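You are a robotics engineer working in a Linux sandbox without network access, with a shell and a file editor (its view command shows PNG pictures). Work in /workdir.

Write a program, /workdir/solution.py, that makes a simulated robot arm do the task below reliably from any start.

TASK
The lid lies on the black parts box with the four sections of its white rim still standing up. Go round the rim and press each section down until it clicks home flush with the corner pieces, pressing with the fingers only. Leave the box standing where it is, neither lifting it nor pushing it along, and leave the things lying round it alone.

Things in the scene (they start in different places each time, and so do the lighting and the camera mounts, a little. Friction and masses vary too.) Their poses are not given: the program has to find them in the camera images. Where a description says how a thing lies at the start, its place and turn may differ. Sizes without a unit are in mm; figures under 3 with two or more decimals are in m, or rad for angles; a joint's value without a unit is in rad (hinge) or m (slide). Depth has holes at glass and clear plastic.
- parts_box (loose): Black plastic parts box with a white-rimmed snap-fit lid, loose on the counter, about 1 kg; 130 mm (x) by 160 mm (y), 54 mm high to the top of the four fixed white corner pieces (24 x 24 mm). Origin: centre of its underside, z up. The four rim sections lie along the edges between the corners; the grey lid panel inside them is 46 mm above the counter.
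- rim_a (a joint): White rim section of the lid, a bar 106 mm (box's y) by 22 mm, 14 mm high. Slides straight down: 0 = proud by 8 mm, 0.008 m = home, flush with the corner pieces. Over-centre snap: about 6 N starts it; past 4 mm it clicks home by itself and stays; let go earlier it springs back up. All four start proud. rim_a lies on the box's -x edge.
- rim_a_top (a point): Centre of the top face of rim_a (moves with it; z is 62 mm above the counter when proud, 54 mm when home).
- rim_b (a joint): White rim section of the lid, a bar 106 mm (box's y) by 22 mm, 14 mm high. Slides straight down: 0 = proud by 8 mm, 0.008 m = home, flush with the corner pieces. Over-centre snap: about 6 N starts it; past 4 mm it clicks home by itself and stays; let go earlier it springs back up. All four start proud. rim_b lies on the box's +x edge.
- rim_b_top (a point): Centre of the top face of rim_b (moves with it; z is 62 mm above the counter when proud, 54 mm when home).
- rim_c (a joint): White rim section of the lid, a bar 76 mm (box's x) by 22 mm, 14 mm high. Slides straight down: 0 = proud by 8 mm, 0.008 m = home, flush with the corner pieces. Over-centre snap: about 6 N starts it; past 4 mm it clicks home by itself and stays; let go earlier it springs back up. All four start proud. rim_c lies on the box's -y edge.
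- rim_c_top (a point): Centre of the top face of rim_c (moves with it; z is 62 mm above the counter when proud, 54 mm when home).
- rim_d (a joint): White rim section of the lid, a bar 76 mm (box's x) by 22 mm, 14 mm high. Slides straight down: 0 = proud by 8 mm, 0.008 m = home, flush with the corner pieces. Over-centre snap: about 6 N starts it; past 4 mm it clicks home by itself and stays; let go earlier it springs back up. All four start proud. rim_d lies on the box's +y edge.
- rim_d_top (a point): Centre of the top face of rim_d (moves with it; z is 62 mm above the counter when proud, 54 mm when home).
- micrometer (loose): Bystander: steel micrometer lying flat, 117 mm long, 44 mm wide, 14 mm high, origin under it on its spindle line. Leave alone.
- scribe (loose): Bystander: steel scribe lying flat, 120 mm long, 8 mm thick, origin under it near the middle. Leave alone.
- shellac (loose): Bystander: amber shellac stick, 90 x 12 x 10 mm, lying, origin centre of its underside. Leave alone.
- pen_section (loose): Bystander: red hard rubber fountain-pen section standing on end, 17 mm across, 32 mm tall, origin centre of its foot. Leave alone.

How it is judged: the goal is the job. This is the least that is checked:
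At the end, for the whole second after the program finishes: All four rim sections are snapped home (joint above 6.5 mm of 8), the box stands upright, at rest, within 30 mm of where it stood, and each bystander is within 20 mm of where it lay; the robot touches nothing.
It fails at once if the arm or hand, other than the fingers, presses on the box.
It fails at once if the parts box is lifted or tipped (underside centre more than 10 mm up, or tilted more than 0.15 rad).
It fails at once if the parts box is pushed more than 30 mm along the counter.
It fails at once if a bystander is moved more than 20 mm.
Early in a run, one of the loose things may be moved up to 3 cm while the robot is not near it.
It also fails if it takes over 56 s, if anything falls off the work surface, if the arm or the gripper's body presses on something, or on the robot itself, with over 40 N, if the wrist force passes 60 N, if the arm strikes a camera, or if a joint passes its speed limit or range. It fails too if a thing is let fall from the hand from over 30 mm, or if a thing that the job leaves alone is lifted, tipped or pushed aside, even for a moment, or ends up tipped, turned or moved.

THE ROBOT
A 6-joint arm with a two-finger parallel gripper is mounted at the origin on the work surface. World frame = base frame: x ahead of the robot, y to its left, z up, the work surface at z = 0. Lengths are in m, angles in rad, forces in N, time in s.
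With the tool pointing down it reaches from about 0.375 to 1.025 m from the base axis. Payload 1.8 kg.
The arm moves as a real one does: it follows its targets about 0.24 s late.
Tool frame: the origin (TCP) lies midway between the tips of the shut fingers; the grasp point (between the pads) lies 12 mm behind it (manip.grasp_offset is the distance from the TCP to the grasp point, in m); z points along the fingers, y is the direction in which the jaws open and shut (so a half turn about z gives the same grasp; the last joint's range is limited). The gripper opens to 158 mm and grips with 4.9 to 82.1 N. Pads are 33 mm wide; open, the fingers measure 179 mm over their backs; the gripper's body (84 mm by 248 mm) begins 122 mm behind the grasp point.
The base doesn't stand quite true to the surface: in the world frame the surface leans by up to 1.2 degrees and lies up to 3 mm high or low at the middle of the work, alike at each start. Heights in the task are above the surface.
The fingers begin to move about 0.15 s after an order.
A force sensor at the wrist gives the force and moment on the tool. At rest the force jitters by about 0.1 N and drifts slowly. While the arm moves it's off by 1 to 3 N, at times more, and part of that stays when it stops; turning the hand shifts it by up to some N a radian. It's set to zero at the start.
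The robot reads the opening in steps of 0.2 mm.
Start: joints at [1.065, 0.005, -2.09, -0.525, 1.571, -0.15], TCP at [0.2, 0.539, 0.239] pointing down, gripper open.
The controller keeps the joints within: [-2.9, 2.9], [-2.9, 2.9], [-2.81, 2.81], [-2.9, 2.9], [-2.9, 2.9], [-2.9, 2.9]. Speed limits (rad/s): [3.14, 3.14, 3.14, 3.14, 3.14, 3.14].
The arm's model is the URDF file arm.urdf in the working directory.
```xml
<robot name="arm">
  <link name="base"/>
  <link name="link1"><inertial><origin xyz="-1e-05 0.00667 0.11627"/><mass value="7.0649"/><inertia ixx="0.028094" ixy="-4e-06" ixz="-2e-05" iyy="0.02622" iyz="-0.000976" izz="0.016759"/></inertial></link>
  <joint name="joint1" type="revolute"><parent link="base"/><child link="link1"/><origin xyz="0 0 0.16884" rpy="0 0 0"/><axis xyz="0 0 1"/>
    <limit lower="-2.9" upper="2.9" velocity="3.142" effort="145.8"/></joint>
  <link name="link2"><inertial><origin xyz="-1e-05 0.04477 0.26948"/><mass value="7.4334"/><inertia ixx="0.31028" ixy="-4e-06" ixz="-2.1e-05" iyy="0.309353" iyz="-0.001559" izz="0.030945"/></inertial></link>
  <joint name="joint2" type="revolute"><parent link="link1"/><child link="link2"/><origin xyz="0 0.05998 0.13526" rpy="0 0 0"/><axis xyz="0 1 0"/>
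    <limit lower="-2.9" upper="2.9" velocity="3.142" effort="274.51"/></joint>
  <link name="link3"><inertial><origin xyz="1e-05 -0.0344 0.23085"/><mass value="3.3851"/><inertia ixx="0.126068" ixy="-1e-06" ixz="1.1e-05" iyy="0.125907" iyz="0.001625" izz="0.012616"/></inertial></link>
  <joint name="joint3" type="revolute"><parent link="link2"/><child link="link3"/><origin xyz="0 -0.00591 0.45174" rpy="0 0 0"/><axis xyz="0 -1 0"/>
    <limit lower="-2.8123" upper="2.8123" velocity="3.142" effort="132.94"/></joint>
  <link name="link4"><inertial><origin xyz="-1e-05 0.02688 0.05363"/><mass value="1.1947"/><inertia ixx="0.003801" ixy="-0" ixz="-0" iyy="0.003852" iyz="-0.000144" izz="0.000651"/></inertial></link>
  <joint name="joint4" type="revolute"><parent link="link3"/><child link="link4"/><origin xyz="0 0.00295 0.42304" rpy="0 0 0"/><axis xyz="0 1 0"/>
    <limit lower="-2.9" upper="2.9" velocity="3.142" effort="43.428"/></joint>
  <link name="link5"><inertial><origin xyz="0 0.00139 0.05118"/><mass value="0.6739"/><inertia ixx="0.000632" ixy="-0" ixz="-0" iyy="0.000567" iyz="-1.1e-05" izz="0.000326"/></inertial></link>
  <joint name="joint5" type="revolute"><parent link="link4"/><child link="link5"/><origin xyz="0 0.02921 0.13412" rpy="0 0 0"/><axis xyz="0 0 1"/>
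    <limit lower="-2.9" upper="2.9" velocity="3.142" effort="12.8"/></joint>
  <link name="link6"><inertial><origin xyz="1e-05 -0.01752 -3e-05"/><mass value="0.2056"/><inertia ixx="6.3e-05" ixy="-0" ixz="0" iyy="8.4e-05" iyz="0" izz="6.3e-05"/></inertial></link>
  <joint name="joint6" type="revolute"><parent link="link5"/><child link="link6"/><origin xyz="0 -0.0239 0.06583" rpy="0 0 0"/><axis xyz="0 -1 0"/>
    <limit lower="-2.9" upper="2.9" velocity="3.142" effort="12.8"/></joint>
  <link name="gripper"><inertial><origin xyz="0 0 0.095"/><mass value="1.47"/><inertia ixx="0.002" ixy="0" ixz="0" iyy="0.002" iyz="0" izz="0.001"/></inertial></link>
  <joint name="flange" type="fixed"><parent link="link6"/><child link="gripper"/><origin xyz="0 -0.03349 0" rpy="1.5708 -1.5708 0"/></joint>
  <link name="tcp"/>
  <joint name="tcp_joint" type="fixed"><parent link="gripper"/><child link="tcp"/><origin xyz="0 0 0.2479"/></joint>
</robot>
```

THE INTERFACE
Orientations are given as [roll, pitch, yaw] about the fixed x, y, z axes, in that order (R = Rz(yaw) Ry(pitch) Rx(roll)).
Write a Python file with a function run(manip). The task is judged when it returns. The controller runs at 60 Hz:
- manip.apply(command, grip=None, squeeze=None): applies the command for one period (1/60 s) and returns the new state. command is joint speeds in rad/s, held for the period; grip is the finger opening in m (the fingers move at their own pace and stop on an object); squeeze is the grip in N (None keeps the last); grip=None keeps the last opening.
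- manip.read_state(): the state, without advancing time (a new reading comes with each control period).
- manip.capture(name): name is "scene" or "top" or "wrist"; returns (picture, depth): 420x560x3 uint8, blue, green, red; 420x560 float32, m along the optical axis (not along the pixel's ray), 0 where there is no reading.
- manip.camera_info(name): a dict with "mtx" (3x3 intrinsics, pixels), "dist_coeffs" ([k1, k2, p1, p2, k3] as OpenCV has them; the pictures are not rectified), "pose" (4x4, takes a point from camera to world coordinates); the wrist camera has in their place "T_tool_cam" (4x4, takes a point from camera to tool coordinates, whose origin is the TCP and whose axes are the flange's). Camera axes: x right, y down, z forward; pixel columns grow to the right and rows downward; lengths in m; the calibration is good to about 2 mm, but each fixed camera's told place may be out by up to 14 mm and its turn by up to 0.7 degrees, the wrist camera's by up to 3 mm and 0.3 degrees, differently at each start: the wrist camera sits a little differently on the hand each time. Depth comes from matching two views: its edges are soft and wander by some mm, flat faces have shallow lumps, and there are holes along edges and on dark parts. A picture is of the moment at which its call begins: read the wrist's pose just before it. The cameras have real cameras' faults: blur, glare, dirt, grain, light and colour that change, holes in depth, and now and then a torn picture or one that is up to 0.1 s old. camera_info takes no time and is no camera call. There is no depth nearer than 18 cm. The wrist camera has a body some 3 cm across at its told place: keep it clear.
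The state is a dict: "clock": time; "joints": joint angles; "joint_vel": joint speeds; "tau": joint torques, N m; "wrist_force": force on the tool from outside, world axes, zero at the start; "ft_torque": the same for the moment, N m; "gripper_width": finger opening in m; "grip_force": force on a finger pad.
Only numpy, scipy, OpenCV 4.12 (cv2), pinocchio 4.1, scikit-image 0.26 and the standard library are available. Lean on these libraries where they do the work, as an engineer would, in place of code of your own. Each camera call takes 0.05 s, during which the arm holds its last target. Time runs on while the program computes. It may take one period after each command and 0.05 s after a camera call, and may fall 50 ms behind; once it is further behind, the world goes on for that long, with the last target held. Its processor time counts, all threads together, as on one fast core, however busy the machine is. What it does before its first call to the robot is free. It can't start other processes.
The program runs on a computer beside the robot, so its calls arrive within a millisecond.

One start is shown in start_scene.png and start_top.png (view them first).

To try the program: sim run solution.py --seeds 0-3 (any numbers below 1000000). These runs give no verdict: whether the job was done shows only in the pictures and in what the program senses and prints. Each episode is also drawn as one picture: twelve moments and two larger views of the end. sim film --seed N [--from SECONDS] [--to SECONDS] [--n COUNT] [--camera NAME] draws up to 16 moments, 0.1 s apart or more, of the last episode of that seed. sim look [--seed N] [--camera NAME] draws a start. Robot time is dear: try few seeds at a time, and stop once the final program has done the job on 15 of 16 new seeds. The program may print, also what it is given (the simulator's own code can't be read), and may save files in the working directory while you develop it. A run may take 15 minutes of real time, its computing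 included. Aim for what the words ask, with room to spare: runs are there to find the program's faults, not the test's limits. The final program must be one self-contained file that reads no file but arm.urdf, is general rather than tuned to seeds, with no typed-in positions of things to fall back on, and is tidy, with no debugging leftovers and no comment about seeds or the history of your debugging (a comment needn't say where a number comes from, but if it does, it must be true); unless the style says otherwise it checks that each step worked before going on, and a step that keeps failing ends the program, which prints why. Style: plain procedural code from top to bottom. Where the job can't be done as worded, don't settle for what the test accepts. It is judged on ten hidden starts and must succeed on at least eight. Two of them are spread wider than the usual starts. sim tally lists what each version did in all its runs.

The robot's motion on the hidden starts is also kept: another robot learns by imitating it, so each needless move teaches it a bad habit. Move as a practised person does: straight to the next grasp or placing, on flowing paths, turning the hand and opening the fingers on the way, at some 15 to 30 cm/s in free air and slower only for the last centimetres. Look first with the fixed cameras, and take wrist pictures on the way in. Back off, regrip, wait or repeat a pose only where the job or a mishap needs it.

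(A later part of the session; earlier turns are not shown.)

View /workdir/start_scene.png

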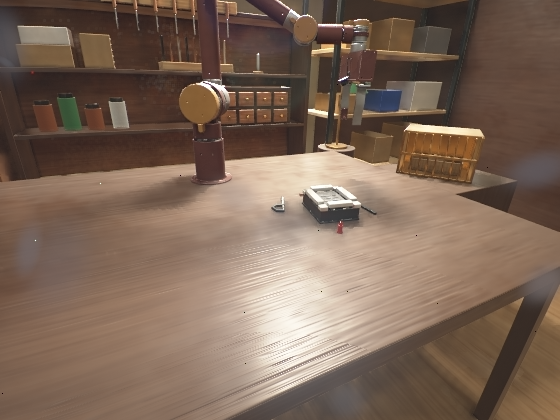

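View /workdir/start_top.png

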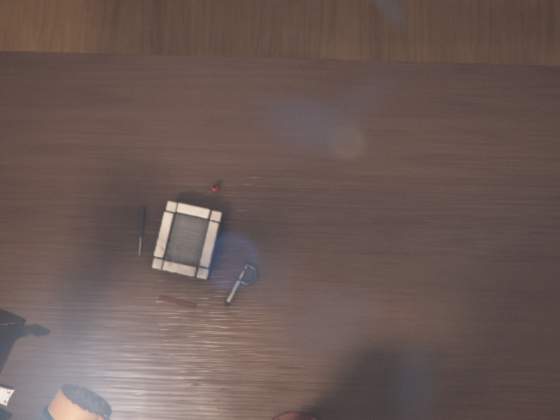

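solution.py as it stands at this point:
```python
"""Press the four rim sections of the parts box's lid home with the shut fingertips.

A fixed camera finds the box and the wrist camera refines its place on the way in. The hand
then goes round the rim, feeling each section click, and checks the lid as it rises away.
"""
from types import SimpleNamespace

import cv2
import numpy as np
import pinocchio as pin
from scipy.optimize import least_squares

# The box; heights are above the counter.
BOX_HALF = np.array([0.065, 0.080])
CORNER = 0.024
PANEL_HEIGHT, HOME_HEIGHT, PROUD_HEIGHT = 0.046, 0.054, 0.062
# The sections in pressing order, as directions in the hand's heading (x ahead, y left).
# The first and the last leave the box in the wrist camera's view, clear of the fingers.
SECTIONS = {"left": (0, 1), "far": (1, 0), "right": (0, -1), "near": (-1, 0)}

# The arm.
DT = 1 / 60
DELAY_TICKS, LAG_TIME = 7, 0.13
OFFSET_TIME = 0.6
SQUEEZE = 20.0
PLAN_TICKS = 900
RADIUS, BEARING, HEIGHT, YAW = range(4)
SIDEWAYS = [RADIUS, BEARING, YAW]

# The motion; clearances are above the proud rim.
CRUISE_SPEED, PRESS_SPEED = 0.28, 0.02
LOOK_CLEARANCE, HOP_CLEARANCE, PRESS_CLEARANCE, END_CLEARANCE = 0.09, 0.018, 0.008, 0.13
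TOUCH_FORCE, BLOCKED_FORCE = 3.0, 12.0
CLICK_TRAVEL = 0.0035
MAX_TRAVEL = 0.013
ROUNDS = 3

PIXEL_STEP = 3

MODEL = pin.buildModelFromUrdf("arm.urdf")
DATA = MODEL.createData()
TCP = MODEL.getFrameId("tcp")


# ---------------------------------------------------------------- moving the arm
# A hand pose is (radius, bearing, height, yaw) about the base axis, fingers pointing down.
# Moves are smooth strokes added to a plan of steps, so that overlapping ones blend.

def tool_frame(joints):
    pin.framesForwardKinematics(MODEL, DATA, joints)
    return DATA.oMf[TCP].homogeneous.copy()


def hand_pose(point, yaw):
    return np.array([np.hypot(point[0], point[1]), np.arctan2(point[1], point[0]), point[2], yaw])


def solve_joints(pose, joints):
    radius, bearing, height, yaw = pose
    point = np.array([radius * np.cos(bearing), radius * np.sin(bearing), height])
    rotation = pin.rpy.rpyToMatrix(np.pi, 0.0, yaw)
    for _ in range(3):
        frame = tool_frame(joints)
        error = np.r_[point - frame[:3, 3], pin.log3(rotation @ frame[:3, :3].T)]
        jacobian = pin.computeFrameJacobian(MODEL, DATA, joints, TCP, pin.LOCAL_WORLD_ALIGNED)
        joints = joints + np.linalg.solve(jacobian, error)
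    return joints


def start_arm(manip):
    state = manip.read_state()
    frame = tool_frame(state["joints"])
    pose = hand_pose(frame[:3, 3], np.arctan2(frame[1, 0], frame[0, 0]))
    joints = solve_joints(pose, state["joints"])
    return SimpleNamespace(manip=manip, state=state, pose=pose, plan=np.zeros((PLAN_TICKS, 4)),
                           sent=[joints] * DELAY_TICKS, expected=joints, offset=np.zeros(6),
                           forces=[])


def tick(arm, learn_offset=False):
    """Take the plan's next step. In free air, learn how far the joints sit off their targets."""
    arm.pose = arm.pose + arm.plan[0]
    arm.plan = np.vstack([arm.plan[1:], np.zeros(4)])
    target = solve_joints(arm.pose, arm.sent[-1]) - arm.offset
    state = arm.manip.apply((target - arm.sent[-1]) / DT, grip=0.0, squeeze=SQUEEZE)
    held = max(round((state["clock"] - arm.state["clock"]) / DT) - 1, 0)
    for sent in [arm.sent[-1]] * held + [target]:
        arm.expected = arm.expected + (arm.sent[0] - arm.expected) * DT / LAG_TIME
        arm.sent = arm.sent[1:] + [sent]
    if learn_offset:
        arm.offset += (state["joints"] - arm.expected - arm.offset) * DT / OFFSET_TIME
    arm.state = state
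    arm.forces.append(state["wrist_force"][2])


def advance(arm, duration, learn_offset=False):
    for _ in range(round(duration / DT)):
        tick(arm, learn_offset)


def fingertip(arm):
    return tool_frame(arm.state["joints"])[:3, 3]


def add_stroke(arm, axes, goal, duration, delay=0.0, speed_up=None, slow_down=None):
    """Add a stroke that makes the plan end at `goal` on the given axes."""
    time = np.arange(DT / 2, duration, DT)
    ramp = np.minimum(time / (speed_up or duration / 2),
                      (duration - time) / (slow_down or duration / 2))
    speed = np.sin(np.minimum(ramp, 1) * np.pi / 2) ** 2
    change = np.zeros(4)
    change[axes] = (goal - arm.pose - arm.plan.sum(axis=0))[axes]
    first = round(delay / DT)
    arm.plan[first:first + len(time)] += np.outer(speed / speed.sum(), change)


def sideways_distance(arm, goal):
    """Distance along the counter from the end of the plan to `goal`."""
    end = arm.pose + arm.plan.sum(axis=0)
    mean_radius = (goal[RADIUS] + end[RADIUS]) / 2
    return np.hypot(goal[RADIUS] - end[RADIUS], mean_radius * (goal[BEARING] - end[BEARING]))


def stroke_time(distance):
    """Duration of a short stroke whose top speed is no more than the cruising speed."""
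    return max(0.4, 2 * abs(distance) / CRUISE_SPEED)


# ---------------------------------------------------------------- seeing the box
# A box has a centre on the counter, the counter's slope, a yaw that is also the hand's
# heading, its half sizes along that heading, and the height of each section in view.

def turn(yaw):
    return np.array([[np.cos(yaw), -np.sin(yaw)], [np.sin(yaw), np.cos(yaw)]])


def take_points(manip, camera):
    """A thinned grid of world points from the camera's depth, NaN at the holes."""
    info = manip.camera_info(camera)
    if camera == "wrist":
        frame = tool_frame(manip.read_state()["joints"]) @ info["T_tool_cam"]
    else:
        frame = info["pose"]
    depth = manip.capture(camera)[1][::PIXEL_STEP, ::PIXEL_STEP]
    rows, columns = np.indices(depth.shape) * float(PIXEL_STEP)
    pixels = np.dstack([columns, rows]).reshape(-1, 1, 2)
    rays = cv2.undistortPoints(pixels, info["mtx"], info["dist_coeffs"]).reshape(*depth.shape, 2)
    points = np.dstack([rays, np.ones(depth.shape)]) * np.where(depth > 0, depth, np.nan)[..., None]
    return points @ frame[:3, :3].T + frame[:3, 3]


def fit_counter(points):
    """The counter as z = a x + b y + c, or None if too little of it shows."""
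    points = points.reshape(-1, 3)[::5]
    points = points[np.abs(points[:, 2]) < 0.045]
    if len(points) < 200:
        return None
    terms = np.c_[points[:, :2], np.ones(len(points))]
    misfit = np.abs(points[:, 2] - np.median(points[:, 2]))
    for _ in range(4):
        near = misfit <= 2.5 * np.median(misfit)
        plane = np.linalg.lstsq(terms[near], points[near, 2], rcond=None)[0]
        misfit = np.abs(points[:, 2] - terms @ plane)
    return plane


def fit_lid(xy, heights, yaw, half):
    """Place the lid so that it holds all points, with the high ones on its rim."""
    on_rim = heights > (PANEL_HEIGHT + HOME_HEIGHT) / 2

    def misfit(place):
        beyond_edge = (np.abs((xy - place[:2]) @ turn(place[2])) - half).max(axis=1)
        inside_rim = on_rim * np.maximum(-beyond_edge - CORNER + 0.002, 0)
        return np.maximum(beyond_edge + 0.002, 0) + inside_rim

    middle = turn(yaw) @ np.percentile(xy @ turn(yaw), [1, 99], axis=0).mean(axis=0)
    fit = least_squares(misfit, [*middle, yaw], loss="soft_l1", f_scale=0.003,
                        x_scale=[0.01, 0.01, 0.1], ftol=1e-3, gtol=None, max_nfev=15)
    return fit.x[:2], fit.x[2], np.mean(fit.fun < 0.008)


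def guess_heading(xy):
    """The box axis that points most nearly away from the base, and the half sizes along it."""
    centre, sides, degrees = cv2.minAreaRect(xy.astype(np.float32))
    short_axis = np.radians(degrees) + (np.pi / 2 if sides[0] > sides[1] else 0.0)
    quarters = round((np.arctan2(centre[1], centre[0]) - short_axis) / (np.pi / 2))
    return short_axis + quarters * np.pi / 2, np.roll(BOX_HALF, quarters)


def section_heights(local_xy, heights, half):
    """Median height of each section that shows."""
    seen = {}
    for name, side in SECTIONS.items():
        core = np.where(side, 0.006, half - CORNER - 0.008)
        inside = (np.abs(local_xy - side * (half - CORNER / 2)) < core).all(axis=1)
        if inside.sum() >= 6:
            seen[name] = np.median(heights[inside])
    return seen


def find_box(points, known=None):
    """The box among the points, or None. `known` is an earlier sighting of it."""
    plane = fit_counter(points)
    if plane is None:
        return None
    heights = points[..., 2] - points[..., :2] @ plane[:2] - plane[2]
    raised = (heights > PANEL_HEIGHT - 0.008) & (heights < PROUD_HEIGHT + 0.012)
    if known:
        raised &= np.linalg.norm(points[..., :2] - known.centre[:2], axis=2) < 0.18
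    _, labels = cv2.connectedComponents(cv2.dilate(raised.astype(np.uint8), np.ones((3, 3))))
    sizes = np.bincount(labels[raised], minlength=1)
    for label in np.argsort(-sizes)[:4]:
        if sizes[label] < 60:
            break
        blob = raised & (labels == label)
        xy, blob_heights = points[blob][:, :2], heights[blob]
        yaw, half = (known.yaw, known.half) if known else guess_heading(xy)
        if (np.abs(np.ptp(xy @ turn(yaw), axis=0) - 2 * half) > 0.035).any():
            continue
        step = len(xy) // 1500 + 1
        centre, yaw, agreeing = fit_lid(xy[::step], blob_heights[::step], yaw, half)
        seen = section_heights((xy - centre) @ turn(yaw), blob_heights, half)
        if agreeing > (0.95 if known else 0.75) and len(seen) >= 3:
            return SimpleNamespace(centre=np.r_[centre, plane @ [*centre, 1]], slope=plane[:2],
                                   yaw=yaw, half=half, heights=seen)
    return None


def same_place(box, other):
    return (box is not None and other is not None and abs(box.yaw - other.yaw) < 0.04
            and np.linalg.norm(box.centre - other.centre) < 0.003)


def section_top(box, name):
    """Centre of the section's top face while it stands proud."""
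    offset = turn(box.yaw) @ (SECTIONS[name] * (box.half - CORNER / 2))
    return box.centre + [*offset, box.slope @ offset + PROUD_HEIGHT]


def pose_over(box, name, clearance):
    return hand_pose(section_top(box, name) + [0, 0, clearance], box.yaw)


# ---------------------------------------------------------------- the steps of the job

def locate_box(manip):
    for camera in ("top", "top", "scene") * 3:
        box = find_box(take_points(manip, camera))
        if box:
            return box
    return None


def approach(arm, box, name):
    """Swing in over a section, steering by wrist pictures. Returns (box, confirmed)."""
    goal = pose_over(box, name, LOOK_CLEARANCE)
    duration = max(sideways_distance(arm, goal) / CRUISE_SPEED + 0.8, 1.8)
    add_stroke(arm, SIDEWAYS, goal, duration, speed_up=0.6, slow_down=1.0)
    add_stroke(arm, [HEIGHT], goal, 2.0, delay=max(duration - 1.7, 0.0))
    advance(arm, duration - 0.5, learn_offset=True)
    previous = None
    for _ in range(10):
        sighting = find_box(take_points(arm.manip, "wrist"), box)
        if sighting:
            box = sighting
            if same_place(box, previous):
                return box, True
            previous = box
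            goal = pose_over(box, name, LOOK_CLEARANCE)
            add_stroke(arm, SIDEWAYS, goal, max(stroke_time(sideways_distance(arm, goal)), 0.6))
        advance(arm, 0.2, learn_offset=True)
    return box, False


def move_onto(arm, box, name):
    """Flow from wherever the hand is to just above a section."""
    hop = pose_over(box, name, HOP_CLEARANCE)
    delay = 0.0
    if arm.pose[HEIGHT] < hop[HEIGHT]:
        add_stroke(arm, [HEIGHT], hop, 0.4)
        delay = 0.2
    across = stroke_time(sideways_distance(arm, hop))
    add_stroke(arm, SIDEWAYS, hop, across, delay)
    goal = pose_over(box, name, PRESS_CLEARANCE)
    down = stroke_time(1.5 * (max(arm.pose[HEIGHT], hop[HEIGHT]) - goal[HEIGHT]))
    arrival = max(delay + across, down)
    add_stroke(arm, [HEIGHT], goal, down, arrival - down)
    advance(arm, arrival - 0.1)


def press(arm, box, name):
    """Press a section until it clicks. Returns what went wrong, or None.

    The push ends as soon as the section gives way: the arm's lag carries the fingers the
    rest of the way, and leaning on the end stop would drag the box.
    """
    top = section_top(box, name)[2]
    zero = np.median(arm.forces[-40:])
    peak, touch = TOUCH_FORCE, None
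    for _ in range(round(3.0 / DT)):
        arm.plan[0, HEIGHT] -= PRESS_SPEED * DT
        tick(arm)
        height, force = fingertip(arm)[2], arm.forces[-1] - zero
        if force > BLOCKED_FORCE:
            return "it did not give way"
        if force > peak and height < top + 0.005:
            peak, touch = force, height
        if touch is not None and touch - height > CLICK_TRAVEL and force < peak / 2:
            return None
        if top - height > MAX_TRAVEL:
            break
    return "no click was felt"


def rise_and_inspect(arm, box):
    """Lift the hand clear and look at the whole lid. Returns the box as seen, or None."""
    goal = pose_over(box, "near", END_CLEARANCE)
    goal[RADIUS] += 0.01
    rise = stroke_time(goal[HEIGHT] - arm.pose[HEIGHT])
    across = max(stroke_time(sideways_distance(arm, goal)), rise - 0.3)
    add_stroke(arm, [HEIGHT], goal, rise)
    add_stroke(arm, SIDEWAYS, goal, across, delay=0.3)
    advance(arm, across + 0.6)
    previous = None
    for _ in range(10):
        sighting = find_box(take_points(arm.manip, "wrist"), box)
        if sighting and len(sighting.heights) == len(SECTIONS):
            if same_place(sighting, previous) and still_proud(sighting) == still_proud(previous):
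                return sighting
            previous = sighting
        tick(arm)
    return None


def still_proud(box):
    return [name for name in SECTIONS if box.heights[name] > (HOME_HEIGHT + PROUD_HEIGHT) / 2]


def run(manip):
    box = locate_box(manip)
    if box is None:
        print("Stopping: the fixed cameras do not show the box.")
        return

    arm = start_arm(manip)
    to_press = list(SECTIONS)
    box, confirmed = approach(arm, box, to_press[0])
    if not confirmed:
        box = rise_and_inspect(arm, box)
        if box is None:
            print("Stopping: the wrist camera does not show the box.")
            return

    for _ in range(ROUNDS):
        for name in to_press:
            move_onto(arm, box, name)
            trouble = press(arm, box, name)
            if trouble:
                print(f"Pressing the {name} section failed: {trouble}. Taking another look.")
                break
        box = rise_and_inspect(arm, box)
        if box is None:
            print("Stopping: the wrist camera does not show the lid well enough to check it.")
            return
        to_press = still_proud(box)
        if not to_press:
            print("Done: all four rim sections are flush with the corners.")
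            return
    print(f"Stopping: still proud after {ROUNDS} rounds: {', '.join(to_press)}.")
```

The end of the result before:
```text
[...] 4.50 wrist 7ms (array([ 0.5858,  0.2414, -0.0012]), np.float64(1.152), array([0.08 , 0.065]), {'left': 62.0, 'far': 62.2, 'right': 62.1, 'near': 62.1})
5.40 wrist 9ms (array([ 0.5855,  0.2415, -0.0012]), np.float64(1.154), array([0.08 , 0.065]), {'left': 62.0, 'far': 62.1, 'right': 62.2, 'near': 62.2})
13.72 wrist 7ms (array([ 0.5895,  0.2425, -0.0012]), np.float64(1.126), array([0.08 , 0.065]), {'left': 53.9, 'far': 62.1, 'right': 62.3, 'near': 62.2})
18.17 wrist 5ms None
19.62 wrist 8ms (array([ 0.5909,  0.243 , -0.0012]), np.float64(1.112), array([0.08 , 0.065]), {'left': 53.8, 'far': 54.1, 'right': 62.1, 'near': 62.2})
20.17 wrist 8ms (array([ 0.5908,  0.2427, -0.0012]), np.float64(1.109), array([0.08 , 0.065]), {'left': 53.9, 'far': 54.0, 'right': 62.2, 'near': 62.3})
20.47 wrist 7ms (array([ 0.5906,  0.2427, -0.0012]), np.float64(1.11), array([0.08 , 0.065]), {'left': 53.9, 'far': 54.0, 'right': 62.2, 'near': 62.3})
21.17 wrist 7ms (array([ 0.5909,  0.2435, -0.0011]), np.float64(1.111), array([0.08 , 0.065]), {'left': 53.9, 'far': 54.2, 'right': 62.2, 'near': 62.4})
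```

```bash
cd /workdir; cat > tail.py <<'E'

_run=run; _fb=find_box; _press=press
def run(manip):
    global find_box, press
    import pickle,time
    L=[];B=[];PR=[]
    class P:
        def __getattr__(s,n): return getattr(manip,n)
        def apply(s,c,**k):
            st=manip.apply(c,**k);L.append((c,st));return st
    def fb(p,known=None):
        b=_fb(p,known);B.append(b)
        print('%.2f'%manip.read_state()['clock'],b and ((b.centre*1e3).round(1),round(float(b.yaw),3),[round(float(v)*1e3,1) for v in b.heights.values()]));return b
    def pr(arm,box,name):
        i=len(L);r=_press(arm,box,name);PR.append((i,len(L),section_top(box,name),name,r));return r
    find_box,press=fb,pr
    _run(P())
    X=np.array([tool_frame(s['joints'])[:3,3] for c,s in L]);F=np.array([s['wrist_force'] for c,s in L])
    for i,j,top,name,r in PR:
        z0=np.median(F[i-40:i,2]);k=i+F[i:j,2].argmax();pre=abs(F[i:max(k-8,i+1),2]-z0).max()
        print(name,r,'t=%.2f'%L[k][1]['clock'],'touch err',((X[k]-top)*1e3).round(1),'peak %.1f noise %.1f'%(F[k,2]-z0,pre),'deepest %.1f'%((X[k,2]-X[j:j+30,2].min())*1e3),'endF %.1f'%(F[j:j+30,2].max()-z0),'slide',((X[j]-X[k])[:2]*1e3).round(1))
    pickle.dump((L,PR),open('data/r%d.pkl'%int(time.time()*1000),'wb'))
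E
cat solution.py tail.py > dev.py; sim run dev.py --seeds 0-2
```

```text
seed 0: ran (12.23 s)
  peaks (forces smoothed over 0.04 s; joint_speed as a share of its limit): {'wrist_N': 6.03, 'joint_speed': 0.24}
  printed:
    0.05 (array([611.4, -68.6,   4.4]), -0.699, [55.9, 58.9, 58.8, 59.8])
    3.15 (array([600.2, -65.1,   1.2]), -0.624, [62.0, 62.2, 62.5, 62.3])
    3.40 (array([599.8, -64.8,   1.4]), -0.643, [62.2, 62.3, 62.2, 62.3])
    10.87 (array([604.3, -67.1,   1.5]), -0.623, [54.3, 54.2, 54.4, 54.2])
    10.93 (array([603.6, -66.5,   1.5]), -0.632, [54.2, 54.0, 54.1, 54.3])
    Done: all four rim sections are flush with the corners.
    left None t=4.93 touch err [-0.9  0.9 -1.2] peak 4.9 noise 2.1 deepest 7.6 endF 6.5 slide [-0.3  0.1]
    far None t=6.33 touch err [-1.9  3.1 -0.4] peak 5.2 noise 2.0 deepest 6.5 endF 1.3 slide [ 0.4 -1.3]
    right None t=7.87 touch err [ 0.4  0.7 -0.5] peak 6.9 noise 1.0 deepest 7.9 endF 9.7 slide [-0.7  0.1]
    near None t=9.38 touch err [-0.9  0.1 -1.7] peak 4.8 noise 2.6 deepest 7.3 endF 8.7 slide [-0.4  0.5]
seed 1: ran (10.77 s)
  peaks (forces smoothed over 0.04 s; joint_speed as a share of its limit): {'wrist_N': 7.95, 'joint_speed': 0.22}
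  printed:
    0.05 (array([580.5, 261.5,  -7.2]), 1.157, [60.5, 58.9, 59.4, 61.5])
    1.93 (array([585. , 242. ,  -1.2]), 1.149, [62.1, 62.3, 62.3, 62.1])
    2.18 (array([585.2, 241.6,  -1.1]), 1.151, [61.8, 62.1, 62.1, 62.2])
    9.40 (array([585.6, 242.4,  -1. ]), 1.151, [54.1, 54.0, 54.1, 54.0])
    9.47 (array([585.6, 242.2,  -1. ]), 1.169, [53.8, 53.9, 54.2, 54.1])
    Done: all four rim sections are flush with the corners.
    left None t=3.60 touch err [-2.1 -0.1 -1.7] peak 3.9 noise 2.4 deepest 7.5 endF -0.1 slide [-0.2  0. ]
    far None t=4.97 touch err [-3.9 -3.  -1.2] peak 5.6 noise 1.9 deepest 6.9 endF 1.6 slide [-0.4  1.2]
    right None t=6.40 touch err [-2.4  1.  -1.5] peak 5.6 noise 1.9 deepest 7.4 endF 6.0 slide [-0.1 -0.6]
    near None t=7.92 touch err [-0.8  0.4 -1.5] peak 7.0 noise 1.3 deepest 7.9 endF 12.1 slide [-0.8 -0.3]
seed 2: ran (12.37 s)
  peaks (forces smoothed over 0.04 s; joint_speed as a share of its limit): {'wrist_N': 5.86, 'joint_speed': 0.22}
  printed:
    0.05 (array([6.549e+02, 2.000e-01, 9.600e+00]), -0.42, [62.3, 59.0, 57.9, 61.3])
    2.95 (array([6.405e+02, 1.800e+00, 5.000e-01]), -0.408, [62.1, 61.9, 62.3, 62.2])
    3.20 (array([6.403e+02, 1.900e+00, 5.000e-01]), -0.413, [62.1, 62.1, 62.1, 62.1])
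    11.00 (array([6.425e+02, 1.900e+00, 2.000e-01]), -0.401, [54.1, 53.8, 54.1, 54.0])
    11.07 (array([6.423e+02, 1.400e+00, 2.000e-01]), -0.397, [54.2, 53.9, 54.0, 54.0])
    Done: all four rim sections are flush with the corners.
    left None t=4.88 touch err [ 0.5  0.8 -1. ] peak 4.6 noise 1.4 deepest 7.2 endF 5.8 slide [-0.6  0.1]
    far None t=6.32 touch err [-0.8  2.   0. ] peak 5.1 noise 2.9 deepest 6.6 endF 1.8 slide [ 1.4 -0.5]
    right None t=8.00 touch err [ 1.1  0.8 -1.3] peak 5.9 noise 2.6 deepest 7.1 endF 8.9 slide [-0.9 -0. ]
    near None t=9.50 touch err [ 0.3  0.1 -0.5] peak 5.2 noise 1.3 deepest 7.8 endF 0.4 slide [-0.1  0.3]
seed 0 drawn, picture: /workdir/pics/film_8_0.png
seed 1 drawn, picture: /workdir/pics/film_8_1.png
seed 2 drawn, picture: /workdir/pics/film_8_2.png
3 run
```

View /workdir/pics/film_8_0.png

```bash
cd /workdir; cat > tr.py <<'E'
import numpy as np,glob,pickle,solution as S,cv2,sys
fs=sorted(glob.glob('data/r*.pkl'))[-int(sys.argv[1]):]
out=[]
for f in fs:
    L,PR=pickle.load(open(f,'rb'))
    t=np.array([s['clock'] for c,s in L]);X=np.array([S.tool_frame(s['joints'])[:3,3] for c,s in L]);F=np.array([s['wrist_force'] for c,s in L])
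    V=np.linalg.norm(np.gradient(X,t,axis=0),axis=1)
    im=np.full((420,1800,3),255,np.uint8)
    for y in range(0,401,100):cv2.line(im,(0,400-y),(1800,400-y),(210,)*3)
    for x in range(14):cv2.line(im,(x*140,0),(x*140,420),(210,)*3)
    for y,c in((V*1000,(255,0,0)),(X[:,2]*2000,(0,150,0)),(F[:,2]*20+100,(0,0,255))):
        cv2.polylines(im,[np.c_[t*140,400-y].astype(np.int32)],False,c)
    for i,j,*_ in PR:
        for k in(i,j):cv2.line(im,(int(t[k]*140),0),(int(t[k]*140),420),(0,0,0))
    out.append(im)
cv2.imwrite('m.png',np.vstack(out))
E
python tr.py 3
```

View /workdir/m.png

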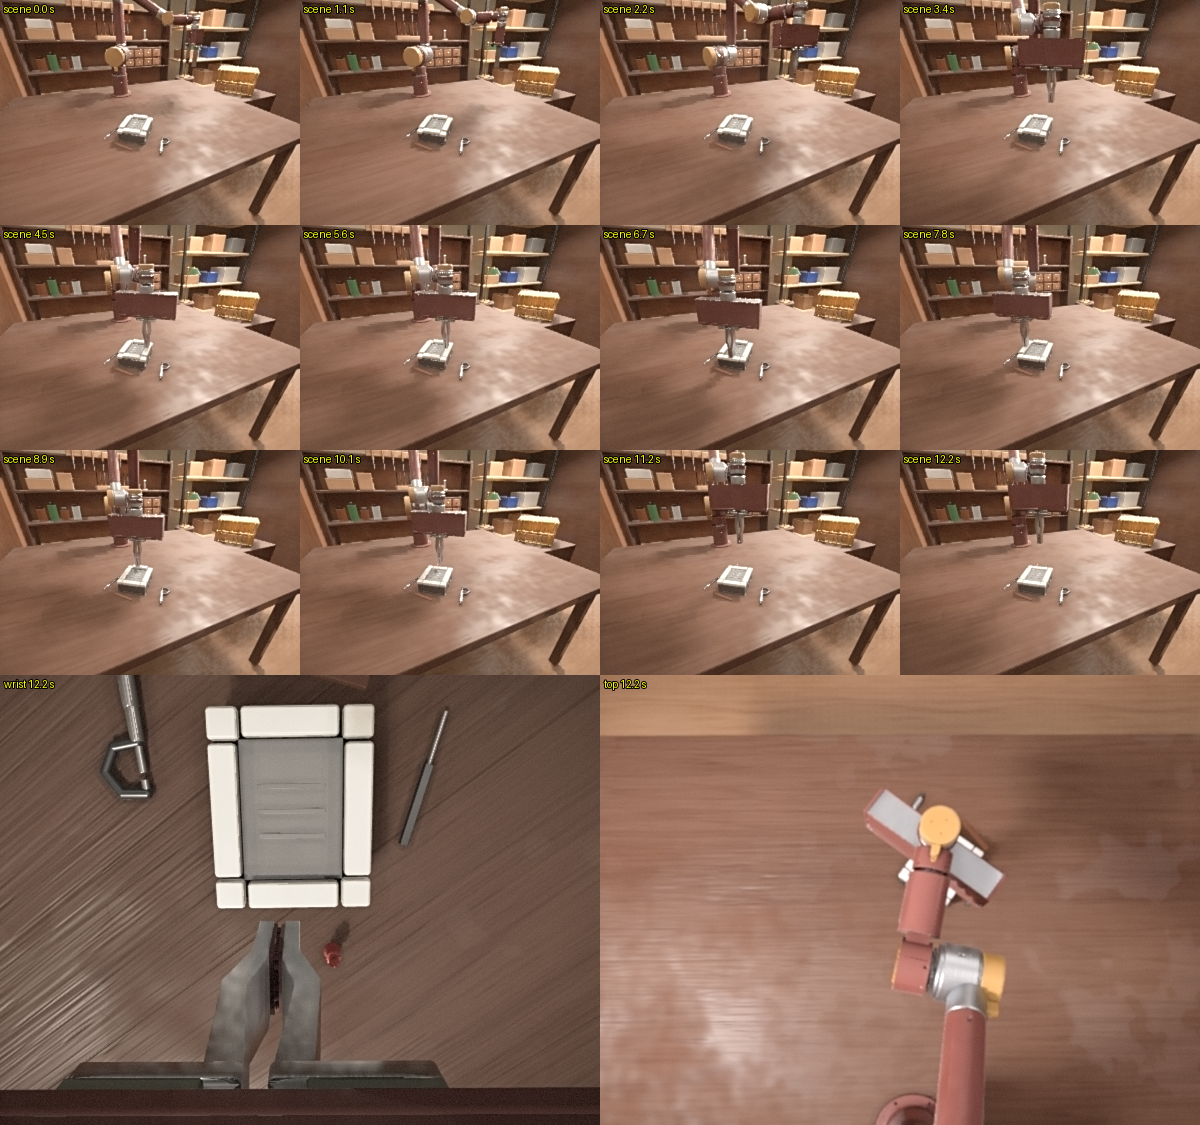

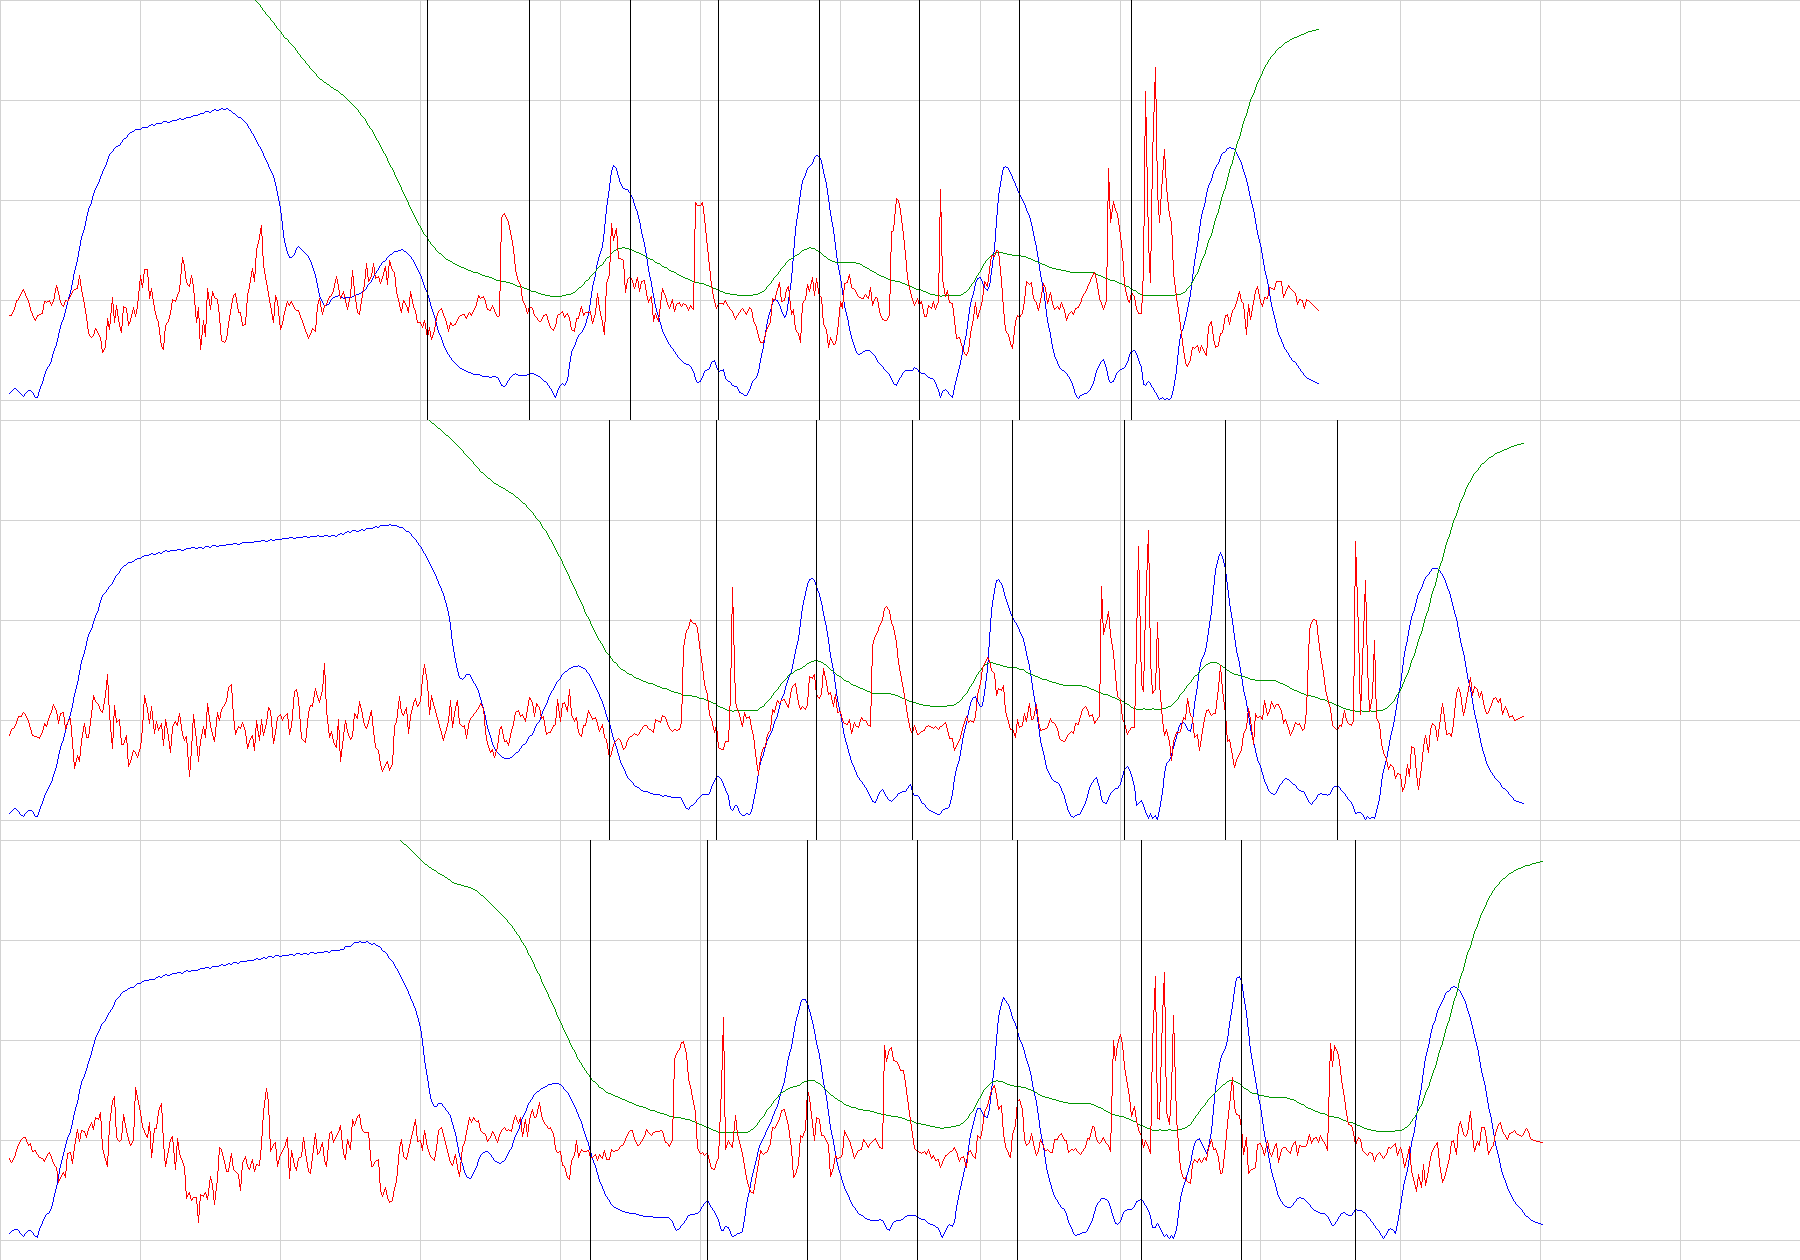

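```bash
cd /workdir; python - <<'E'
s=open('solution.py').read()
s=s.replace("0.28, 0.02\n","0.28, 0.016\n").replace("TOUCH_FORCE, BLOCKED_FORCE = 3.0, 12.0","TOUCH_FORCE, BLOCKED_FORCE = 2.5, 12.0")
s=s.replace("""    zero = np.median(arm.forces[-40:])
""","""    zero = np.median(arm.forces[-20:])
""")
s=s.replace("""            return "it did not give way"
        if force > peak and height < top + 0.005:
""","""            return "it did not give way"
        if height > top + 0.004:
            zero = np.median(arm.forces[-20:])
        elif force > peak:
""")
s=s.replace("add_stroke(arm, [HEIGHT], goal, rise)","add_stroke(arm, [HEIGHT], goal, rise, speed_up=0.25)")
open('solution.py','w').write(s)
E
cat solution.py tail.py > dev.py
cat solution.py > fault.py; cat >> fault.py <<'E'

_lb=locate_box; _p0=press; _n=[0]
def locate_box(m):
    b=_lb(m); b.centre[:2]+=turn(b.yaw)@np.array([0.02,-0.045] if b.centre[1]>0 else [-0.045,0.02]); b.yaw+=.1; return b
def press(arm,box,name):
    _n[0]+=1
    if _n[0]==2: return None
    return _p0(arm,box,name)
E
cat tail.py | sed 's/^    for i,j,top,name,r in PR:/    for i,j,top,name,r in [p for p in PR if p[1]>p[0]]:/' >> fault.py; sim run fault.py --seeds 4-5; sim run dev.py --seeds 6-8
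```

```text
seed 4: ran (13.87 s)
  peaks (forces smoothed over 0.04 s; joint_speed as a share of its limit): {'wrist_N': 12.51, 'joint_speed': 0.2}
  printed:
    0.05 (array([612.6, -81.2, -11.9]), 0.366, [59.6, 60.2, 54.7, 60.4])
    2.87 (array([617.7, -81.2,  -1.5]), 0.396, [62.2, 62.2, 62.1, 62.4])
    3.12 (array([618.1, -81.8,  -1.5]), 0.399, [62.2, 62.3, 62.4, 62.3])
    9.30 (array([617.8, -82. ,  -1.2]), 0.392, [54.0, 62.5, 54.3, 54.3])
    9.37 (array([617.7, -82.1,  -1.2]), 0.401, [54.1, 62.3, 54.4, 54.3])
    12.50 (array([618.1, -81.6,  -1.3]), 0.394, [54.3, 54.2, 54.3, 54.6])
    12.57 (array([617.3, -82.2,  -1.2]), 0.396, [54.3, 54.2, 54.2, 54.3])
    Done: all four rim sections are flush with the corners.
    left None t=4.37 touch err [-2.5  0.1  1.9] peak 4.7 noise 2.6 deepest 7.0 endF 0.3 slide [-0.3  0.1]
    right None t=6.38 touch err [-1.7  3.4  2.5] peak 6.2 noise 2.0 deepest 7.5 endF 2.0 slide [-0.7 -1.1]
    near None t=7.87 touch err [-0.7 -1.9  2.1] peak 6.1 noise 2.8 deepest 7.8 endF 19.3 slide [-1.6  3.6]
    far None t=10.95 touch err [-2.3  1.   2.4] peak 6.2 noise 1.0 deepest 7.4 endF 1.0 slide [-0.3  0.1]
seed 5: ran (13.93 s)
  peaks (forces smoothed over 0.04 s; joint_speed as a share of its limit): {'wrist_N': 5.35, 'joint_speed': 0.24}
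  printed:
    0.05 (array([551.6, 108.1,  -9.5]), 0.538, [61.8, 57.6, 59.7, 61.6])
    2.38 (array([550.6, 111.7,  -1. ]), 0.556, [62.1, 62.0, 62.1, 62.1])
    2.63 (array([550.9, 111.8,  -1.1]), 0.555, [62.4, 62.2, 62.2, 62.1])
    9.25 (array([551.7, 112. ,  -1.1]), 0.549, [54.0, 62.2, 54.2, 54.0])
    9.32 (array([551.4, 111.7,  -1.1]), 0.547, [54.0, 62.1, 54.1, 54.1])
    12.57 (array([552.1, 111.7,  -1.1]), 0.555, [54.0, 54.1, 54.1, 54.0])
    12.63 (array([551.1, 111.6,  -1.1]), 0.543, [54.1, 53.9, 54.1, 53.9])
    Done: all four rim sections are flush with the corners.
    left None t=4.03 touch err [-3.3 -0.3 -0.7] peak 4.7 noise 2.1 deepest 6.7 endF 0.1 slide [-0.5  0.2]
    right None t=6.23 touch err [-3.   1.6 -0.4] peak 5.4 noise 2.3 deepest 7.3 endF 1.7 slide [-0.9 -0.5]
    near None t=7.77 touch err [-2.  -0.2 -0.5] peak 6.4 noise 1.7 deepest 7.6 endF 7.5 slide [-1.5  0.6]
    far None t=11.03 touch err [-3.3  0.2 -0. ] peak 5.4 noise 1.8 deepest 6.8 endF 0.4 slide [-0.3  0.1]
seed 4 drawn, picture: /workdir/pics/film_10_4.png
seed 5 drawn, picture: /workdir/pics/film_10_5.png
2 run
seed 6: ran (12.73 s)
  peaks (forces smoothed over 0.04 s; joint_speed as a share of its limit): {'wrist_N': 5.33, 'joint_speed': 0.24}
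  printed:
    0.05 (array([ 544.7, -141.5,   -2.1]), -0.201, [61.1, 56.7, 60.5, 60.0])
    3.18 (array([ 541.8, -132.9,    4.8]), -0.212, [62.1, 62.1, 61.9, 62.3])
    3.43 (array([ 542.1, -133.5,    4.8]), -0.211, [62.2, 62.2, 61.7, 62.2])
    11.37 (array([ 543.2, -133.2,    4.8]), -0.217, [54.1, 54.1, 53.8, 54.0])
    11.43 (array([ 543.6, -133.4,    4.8]), -0.207, [54.2, 54.0, 53.9, 54.2])
    Done: all four rim sections are flush with the corners.
    left None t=5.00 touch err [-3.4  1.7 -3.9] peak 5.2 noise 1.1 deepest 6.8 endF 1.6 slide [-0.5 -0. ]
    far None t=6.45 touch err [-6.2  3.7 -2.9] peak 5.1 noise 2.5 deepest 5.8 endF 0.7 slide [ 2.1 -1.4]
    right None t=8.20 touch err [-2.5  2.3 -3.5] peak 5.1 noise 1.7 deepest 7.1 endF 1.0 slide [-0.6  0.3]
    near None t=9.83 touch err [-3.1  1.7 -3.5] peak 6.0 noise 2.1 deepest 6.8 endF 1.0 slide [-0.2  0.2]
seed 7: ran (12.03 s)
  peaks (forces smoothed over 0.04 s; joint_speed as a share of its limit): {'wrist_N': 5.29, 'joint_speed': 0.22}
  printed:
    0.05 (array([585.8,  73. ,  -1.4]), -0.074, [54.3, 55.9, 56.7, 59.3])
    2.50 (array([579.4,  73.7,   1.9]), -0.095, [62.2, 62.1, 62.0, 62.0])
    2.75 (array([579.5,  73.1,   1.8]), -0.104, [62.0, 62.1, 61.9, 61.9])
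    10.67 (array([581.6,  72.9,   1.5]), -0.103, [53.9, 53.9, 53.9, 54.0])
    10.73 (array([580.9,  73.2,   1.5]), -0.093, [53.9, 53.9, 54.0, 54.0])
    Done: all four rim sections are flush with the corners.
    left None t=4.32 touch err [-2.3  0.4 -2.7] peak 5.2 noise 2.1 deepest 7.2 endF 1.1 slide [-0.6 -0.1]
    far None t=5.73 touch err [-5.9  1.7 -1.9] peak 5.7 noise 2.1 deepest 5.7 endF 1.7 slide [ 2.4 -0.7]
    right None t=7.50 touch err [-1.7  0.9 -3. ] peak 5.4 noise 1.5 deepest 7.3 endF 3.4 slide [-1.   0.1]
    near None t=9.15 touch err [-2.3  0.2 -3.3] peak 5.4 noise 1.5 deepest 6.6 endF 0.5 slide [-0.4  0.2]
seed 8: ran (12.32 s)
  peaks (forces smoothed over 0.04 s; joint_speed as a share of its limit): {'wrist_N': 5.58, 'joint_speed': 0.27}
  printed:
    0.05 (array([510.6,  58.2,   5.5]), 0.215, [58.2, 57.3, 60.1, 61.3])
    2.33 (array([508.5,  67.6,   2.4]), 0.236, [61.6, 62.0, 62.2, 62.1])
    2.58 (array([508.9,  66.8,   2.3]), 0.24, [62.0, 62.2, 62.0, 62.0])
    10.95 (array([509.4,  66.8,   2.1]), 0.24, [53.7, 53.8, 53.8, 54.0])
    11.02 (array([508.7,  66.5,   2.1]), 0.24, [53.8, 54.0, 54.0, 54.0])
    Done: all four rim sections are flush with the corners.
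    left None t=4.32 touch err [-1.9  0.  -3.5] peak 5.0 noise 1.8 deepest 6.3 endF 0.9 slide [-0.3 -0. ]
    far None t=5.90 touch err [-3.3  0.7 -2.5] peak 5.4 noise 1.5 deepest 5.8 endF 0.6 slide [ 1.8 -0.1]
    right None t=7.68 touch err [-1.5  0.8 -3.1] peak 5.5 noise 2.1 deepest 6.8 endF 0.6 slide [-0.4 -0.1]
    near None t=9.40 touch err [-1.5  0.3 -3.1] peak 6.8 noise 2.8 deepest 6.7 endF 0.7 slide [-0.3  0.1]
seed 6 drawn, picture: /workdir/pics/film_13_6.png
seed 7 drawn, picture: /workdir/pics/film_13_7.png
seed 8 drawn, picture: /workdir/pics/film_13_8.png
3 run
```

```bash
cd /workdir; python - <<'E'
s=open('solution.py').read()
def rep(a,b):
    global s
    assert s.count(a)==1,a
    s=s.replace(a,b)
rep("0.09, 0.018, 0.008, 0.13\n","0.09, 0.018, 0.006, 0.13\nSEEN_HEIGHT_DOUBT, FELT_HEIGHT_DOUBT = 0.006, 0.003\n")
rep("""# A box has a centre on the counter, the counter's slope, a yaw that is also the hand's
# heading, its half sizes along that heading, and the height of each section in view.""",
"""# A box has a centre on the counter, the doubt in that centre's height, the counter's slope,
# a yaw that is also the hand's heading, its half sizes along that heading, and the height
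# of each section in view.""")
rep("yaw=yaw, half=half, heights=seen)","doubt=SEEN_HEIGHT_DOUBT, yaw=yaw, half=half, heights=seen)")
rep("pose_over(box, name, PRESS_CLEARANCE)","pose_over(box, name, PRESS_CLEARANCE + box.doubt)")
rep("top + 0.004:","top + box.doubt:")
rep("""force < peak / 2:
            return None""","""force < peak / 2:
            box.centre[2] += touch - top
            box.doubt = FELT_HEIGHT_DOUBT
            return None""")
rep("""would drag the box.
""","""would drag the box. The height at which
    the section was felt corrects the box's height for the next ones.
""")
open('solution.py','w').write(s)
t=open('tail.py').read()
t=t.replace("i=len(L);r=","i=len(L);tp=section_top(box,name);r=").replace("len(L),section_top(box,name),","len(L),tp,")
open('tail.py','w').write(t)
E
cat solution.py tail.py > dev.py; sim run dev.py --seeds 4; sim run dev.py --seeds 9-12
```

```text
seed 4: ran (11.8 s)
  peaks (forces smoothed over 0.04 s; joint_speed as a share of its limit): {'wrist_N': 6.08, 'joint_speed': 0.2}
  printed:
    0.05 (array([612.6, -81.2, -11.9]), 0.366, [59.6, 60.2, 54.7, 60.4])
    2.98 (array([617.8, -82. ,  -1.4]), 0.392, [62.5, 62.2, 62.4, 62.4])
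    3.23 (array([617.2, -81.8,  -1.3]), 0.391, [62.3, 62.4, 62.0, 62.1])
    10.43 (array([617.6, -81.7,  -1.2]), 0.391, [54.1, 54.3, 54.1, 54.4])
    10.50 (array([618. , -82.1,  -1.2]), 0.381, [54.2, 54.2, 54.3, 54.3])
    Done: all four rim sections are flush with the corners.
    left None t=4.58 touch err [-3.   1.1  2.1] peak 5.1 noise 2.8 deepest 6.8 endF 0.6 slide [-0.1  0. ]
    far None t=6.02 touch err [-5.5  2.4 -0.5] peak 5.4 noise 2.0 deepest 5.7 endF 1.2 slide [-0.  0.]
    right None t=7.40 touch err [-2.3  2.8  0.6] peak 5.5 noise 1.9 deepest 7.0 endF 1.7 slide [-0.4 -0.6]
    near None t=8.98 touch err [-1.6  0.6 -0.5] peak 5.7 noise 1.5 deepest 7.6 endF 9.7 slide [-0.9  0.7]
seed 4 drawn, picture: /workdir/pics/film_14_4.png
1 run
seed 9: ran (13.13 s)
  peaks (forces smoothed over 0.04 s; joint_speed as a share of its limit): {'wrist_N': 6.28, 'joint_speed': 0.19}
  printed:
    0.05 (array([ 6.668e+02, -1.480e+01,  3.000e-01]), -0.33, [58.8, 58.6, 59.6, 58.3])
    3.03 (array([648.7, -21.4,   1.6]), -0.384, [61.9, 62.4, 62.2, 62.0])
    3.28 (array([648. , -21.7,   1.6]), -0.379, [61.9, 62.3, 62.2, 62.2])
    11.77 (array([650.3, -22.8,   1.5]), -0.381, [53.9, 54.2, 54.3, 54.2])
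    11.83 (array([650.6, -22.8,   1.6]), -0.383, [54.0, 54.1, 54.3, 54.1])
    Done: all four rim sections are flush with the corners.
    left None t=5.17 touch err [-0.1  0.9 -1.4] peak 5.6 noise 1.0 deepest 6.9 endF 0.5 slide [ 0. -0.]
    far None t=6.82 touch err [-0.7  2.2  0. ] peak 5.7 noise 1.8 deepest 5.7 endF 0.9 slide [ 0.8 -1.1]
    right None t=8.58 touch err [ 0.6  0.8 -0.3] peak 5.6 noise 2.0 deepest 7.2 endF 1.4 slide [-0.5  0.2]
    near None t=10.23 touch err [0.3 0.4 0.4] peak 6.2 noise 1.2 deepest 7.0 endF 1.0 slide [-0.2  0.3]
seed 10: ran (11.9 s)
  peaks (forces smoothed over 0.04 s; joint_speed as a share of its limit): {'wrist_N': 5.52, 'joint_speed': 0.25}
  printed:
    0.05 (array([536.6,   8.1,  -3.6]), -0.324, [58.1, 57.3, 58.0, 60.5])
    2.63 (array([ 5.332e+02,  8.300e+00, -1.000e-01]), -0.302, [61.7, 62.1, 62.1, 61.9])
    2.88 (array([533.3,   8.2,   0. ]), -0.306, [62.0, 62.0, 62.0, 61.9])
    10.53 (array([5.339e+02, 7.700e+00, 2.000e-01]), -0.305, [53.8, 53.9, 54.0, 53.7])
    10.60 (array([5.333e+02, 7.600e+00, 2.000e-01]), -0.29, [53.8, 54.0, 54.1, 53.8])
    Done: all four rim sections are flush with the corners.
    left None t=4.45 touch err [-3.6  0.6 -0.1] peak 6.1 noise 1.2 deepest 6.5 endF 0.4 slide [-0.1 -0. ]
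    far None t=5.80 touch err [-7.2  3.2  0.1] peak 5.0 noise 2.2 deepest 5.7 endF 1.7 slide [ 3.3 -1.8]
    right None t=7.50 touch err [-2.   1.1 -0.2] peak 6.4 noise 2.4 deepest 7.5 endF 5.0 slide [-0.9  0.2]
    near None t=9.02 touch err [-2.9  0.3 -0. ] peak 5.5 noise 1.4 deepest 7.1 endF 0.3 slide [-0.3  0.2]
seed 11: ran (11.78 s)
  peaks (forces smoothed over 0.04 s; joint_speed as a share of its limit): {'wrist_N': 5.23, 'joint_speed': 0.24}
  printed:
    0.05 (array([525.6,   9.1,  -2.6]), -0.7, [60.8, 58.2, 59.7, 57.4])
    2.67 (array([536.3,  15.8,  -1.3]), -0.705, [62.5, 62.4, 62.4, 62.3])
    2.92 (array([535.7,  15.7,  -1.4]), -0.717, [62.4, 62.4, 62.5, 62.3])
    10.42 (array([535.8,  16.6,  -1.8]), -0.706, [54.2, 54.2, 54.2, 54.2])
    10.48 (array([536.1,  16.5,  -1.8]), -0.719, [53.9, 54.2, 54.3, 54.2])
    Done: all four rim sections are flush with the corners.
    left None t=4.40 touch err [-3.8  0.8  1.4] peak 5.0 noise 2.7 deepest 6.9 endF 0.7 slide [-0.3 -0.5]
    far None t=5.87 touch err [-3.6  2.2 -0.1] peak 5.9 noise 2.0 deepest 6.7 endF 1.2 slide [-0.4 -0.5]
    right None t=7.45 touch err [-2.7  1.2 -0.6] peak 5.6 noise 1.5 deepest 7.4 endF 0.8 slide [-0.9  0.2]
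    near None t=8.85 touch err [-4.1 -0.9  0.5] peak 6.3 noise 2.5 deepest 6.0 endF 0.6 slide [1.7 1.2]
seed 12: ran (11.5 s)
  peaks (forces smoothed over 0.04 s; joint_speed as a share of its limit): {'wrist_N': 5.49, 'joint_speed': 0.24}
  printed:
    0.05 (array([528.6, 108.9,  -9.6]), -0.301, [53.2, 61.2, 59.3, 58.7])
    2.25 (array([528.7,  96.5,   0.7]), -0.255, [62.3, 62.2, 62.3, 62.0])
    2.50 (array([528.6,  96.4,   0.9]), -0.255, [62.3, 62.4, 62.2, 62.2])
    10.13 (array([529. ,  95.7,   1. ]), -0.255, [54.1, 54.1, 54.2, 54.0])
    10.20 (array([529.3,  95.7,   1.1]), -0.258, [53.9, 54.1, 54.3, 54.0])
    Done: all four rim sections are flush with the corners.
    left None t=4.10 touch err [-3.9 -0.1 -2.1] peak 6.1 noise 1.0 deepest 6.6 endF 0.5 slide [-0.1 -0.1]
    far None t=5.48 touch err [-5.2  2.   0.7] peak 5.7 noise 1.6 deepest 6.0 endF 1.9 slide [ 1.7 -1.1]
    right None t=7.10 touch err [-2.5  1.  -0.1] peak 6.7 noise 1.4 deepest 7.8 endF 0.9 slide [-0.6 -0.1]
    near None t=8.63 touch err [-3.3 -0.5 -0.9] peak 5.6 noise 1.9 deepest 6.7 endF 0.2 slide [-0.6  0.6]
seed 9 drawn, picture: /workdir/pics/film_18_9.png
seed 10 drawn, picture: /workdir/pics/film_18_10.png
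seed 11 drawn, picture: /workdir/pics/film_18_11.png
seed 12 drawn, picture: /workdir/pics/film_18_12.png
4 run
```

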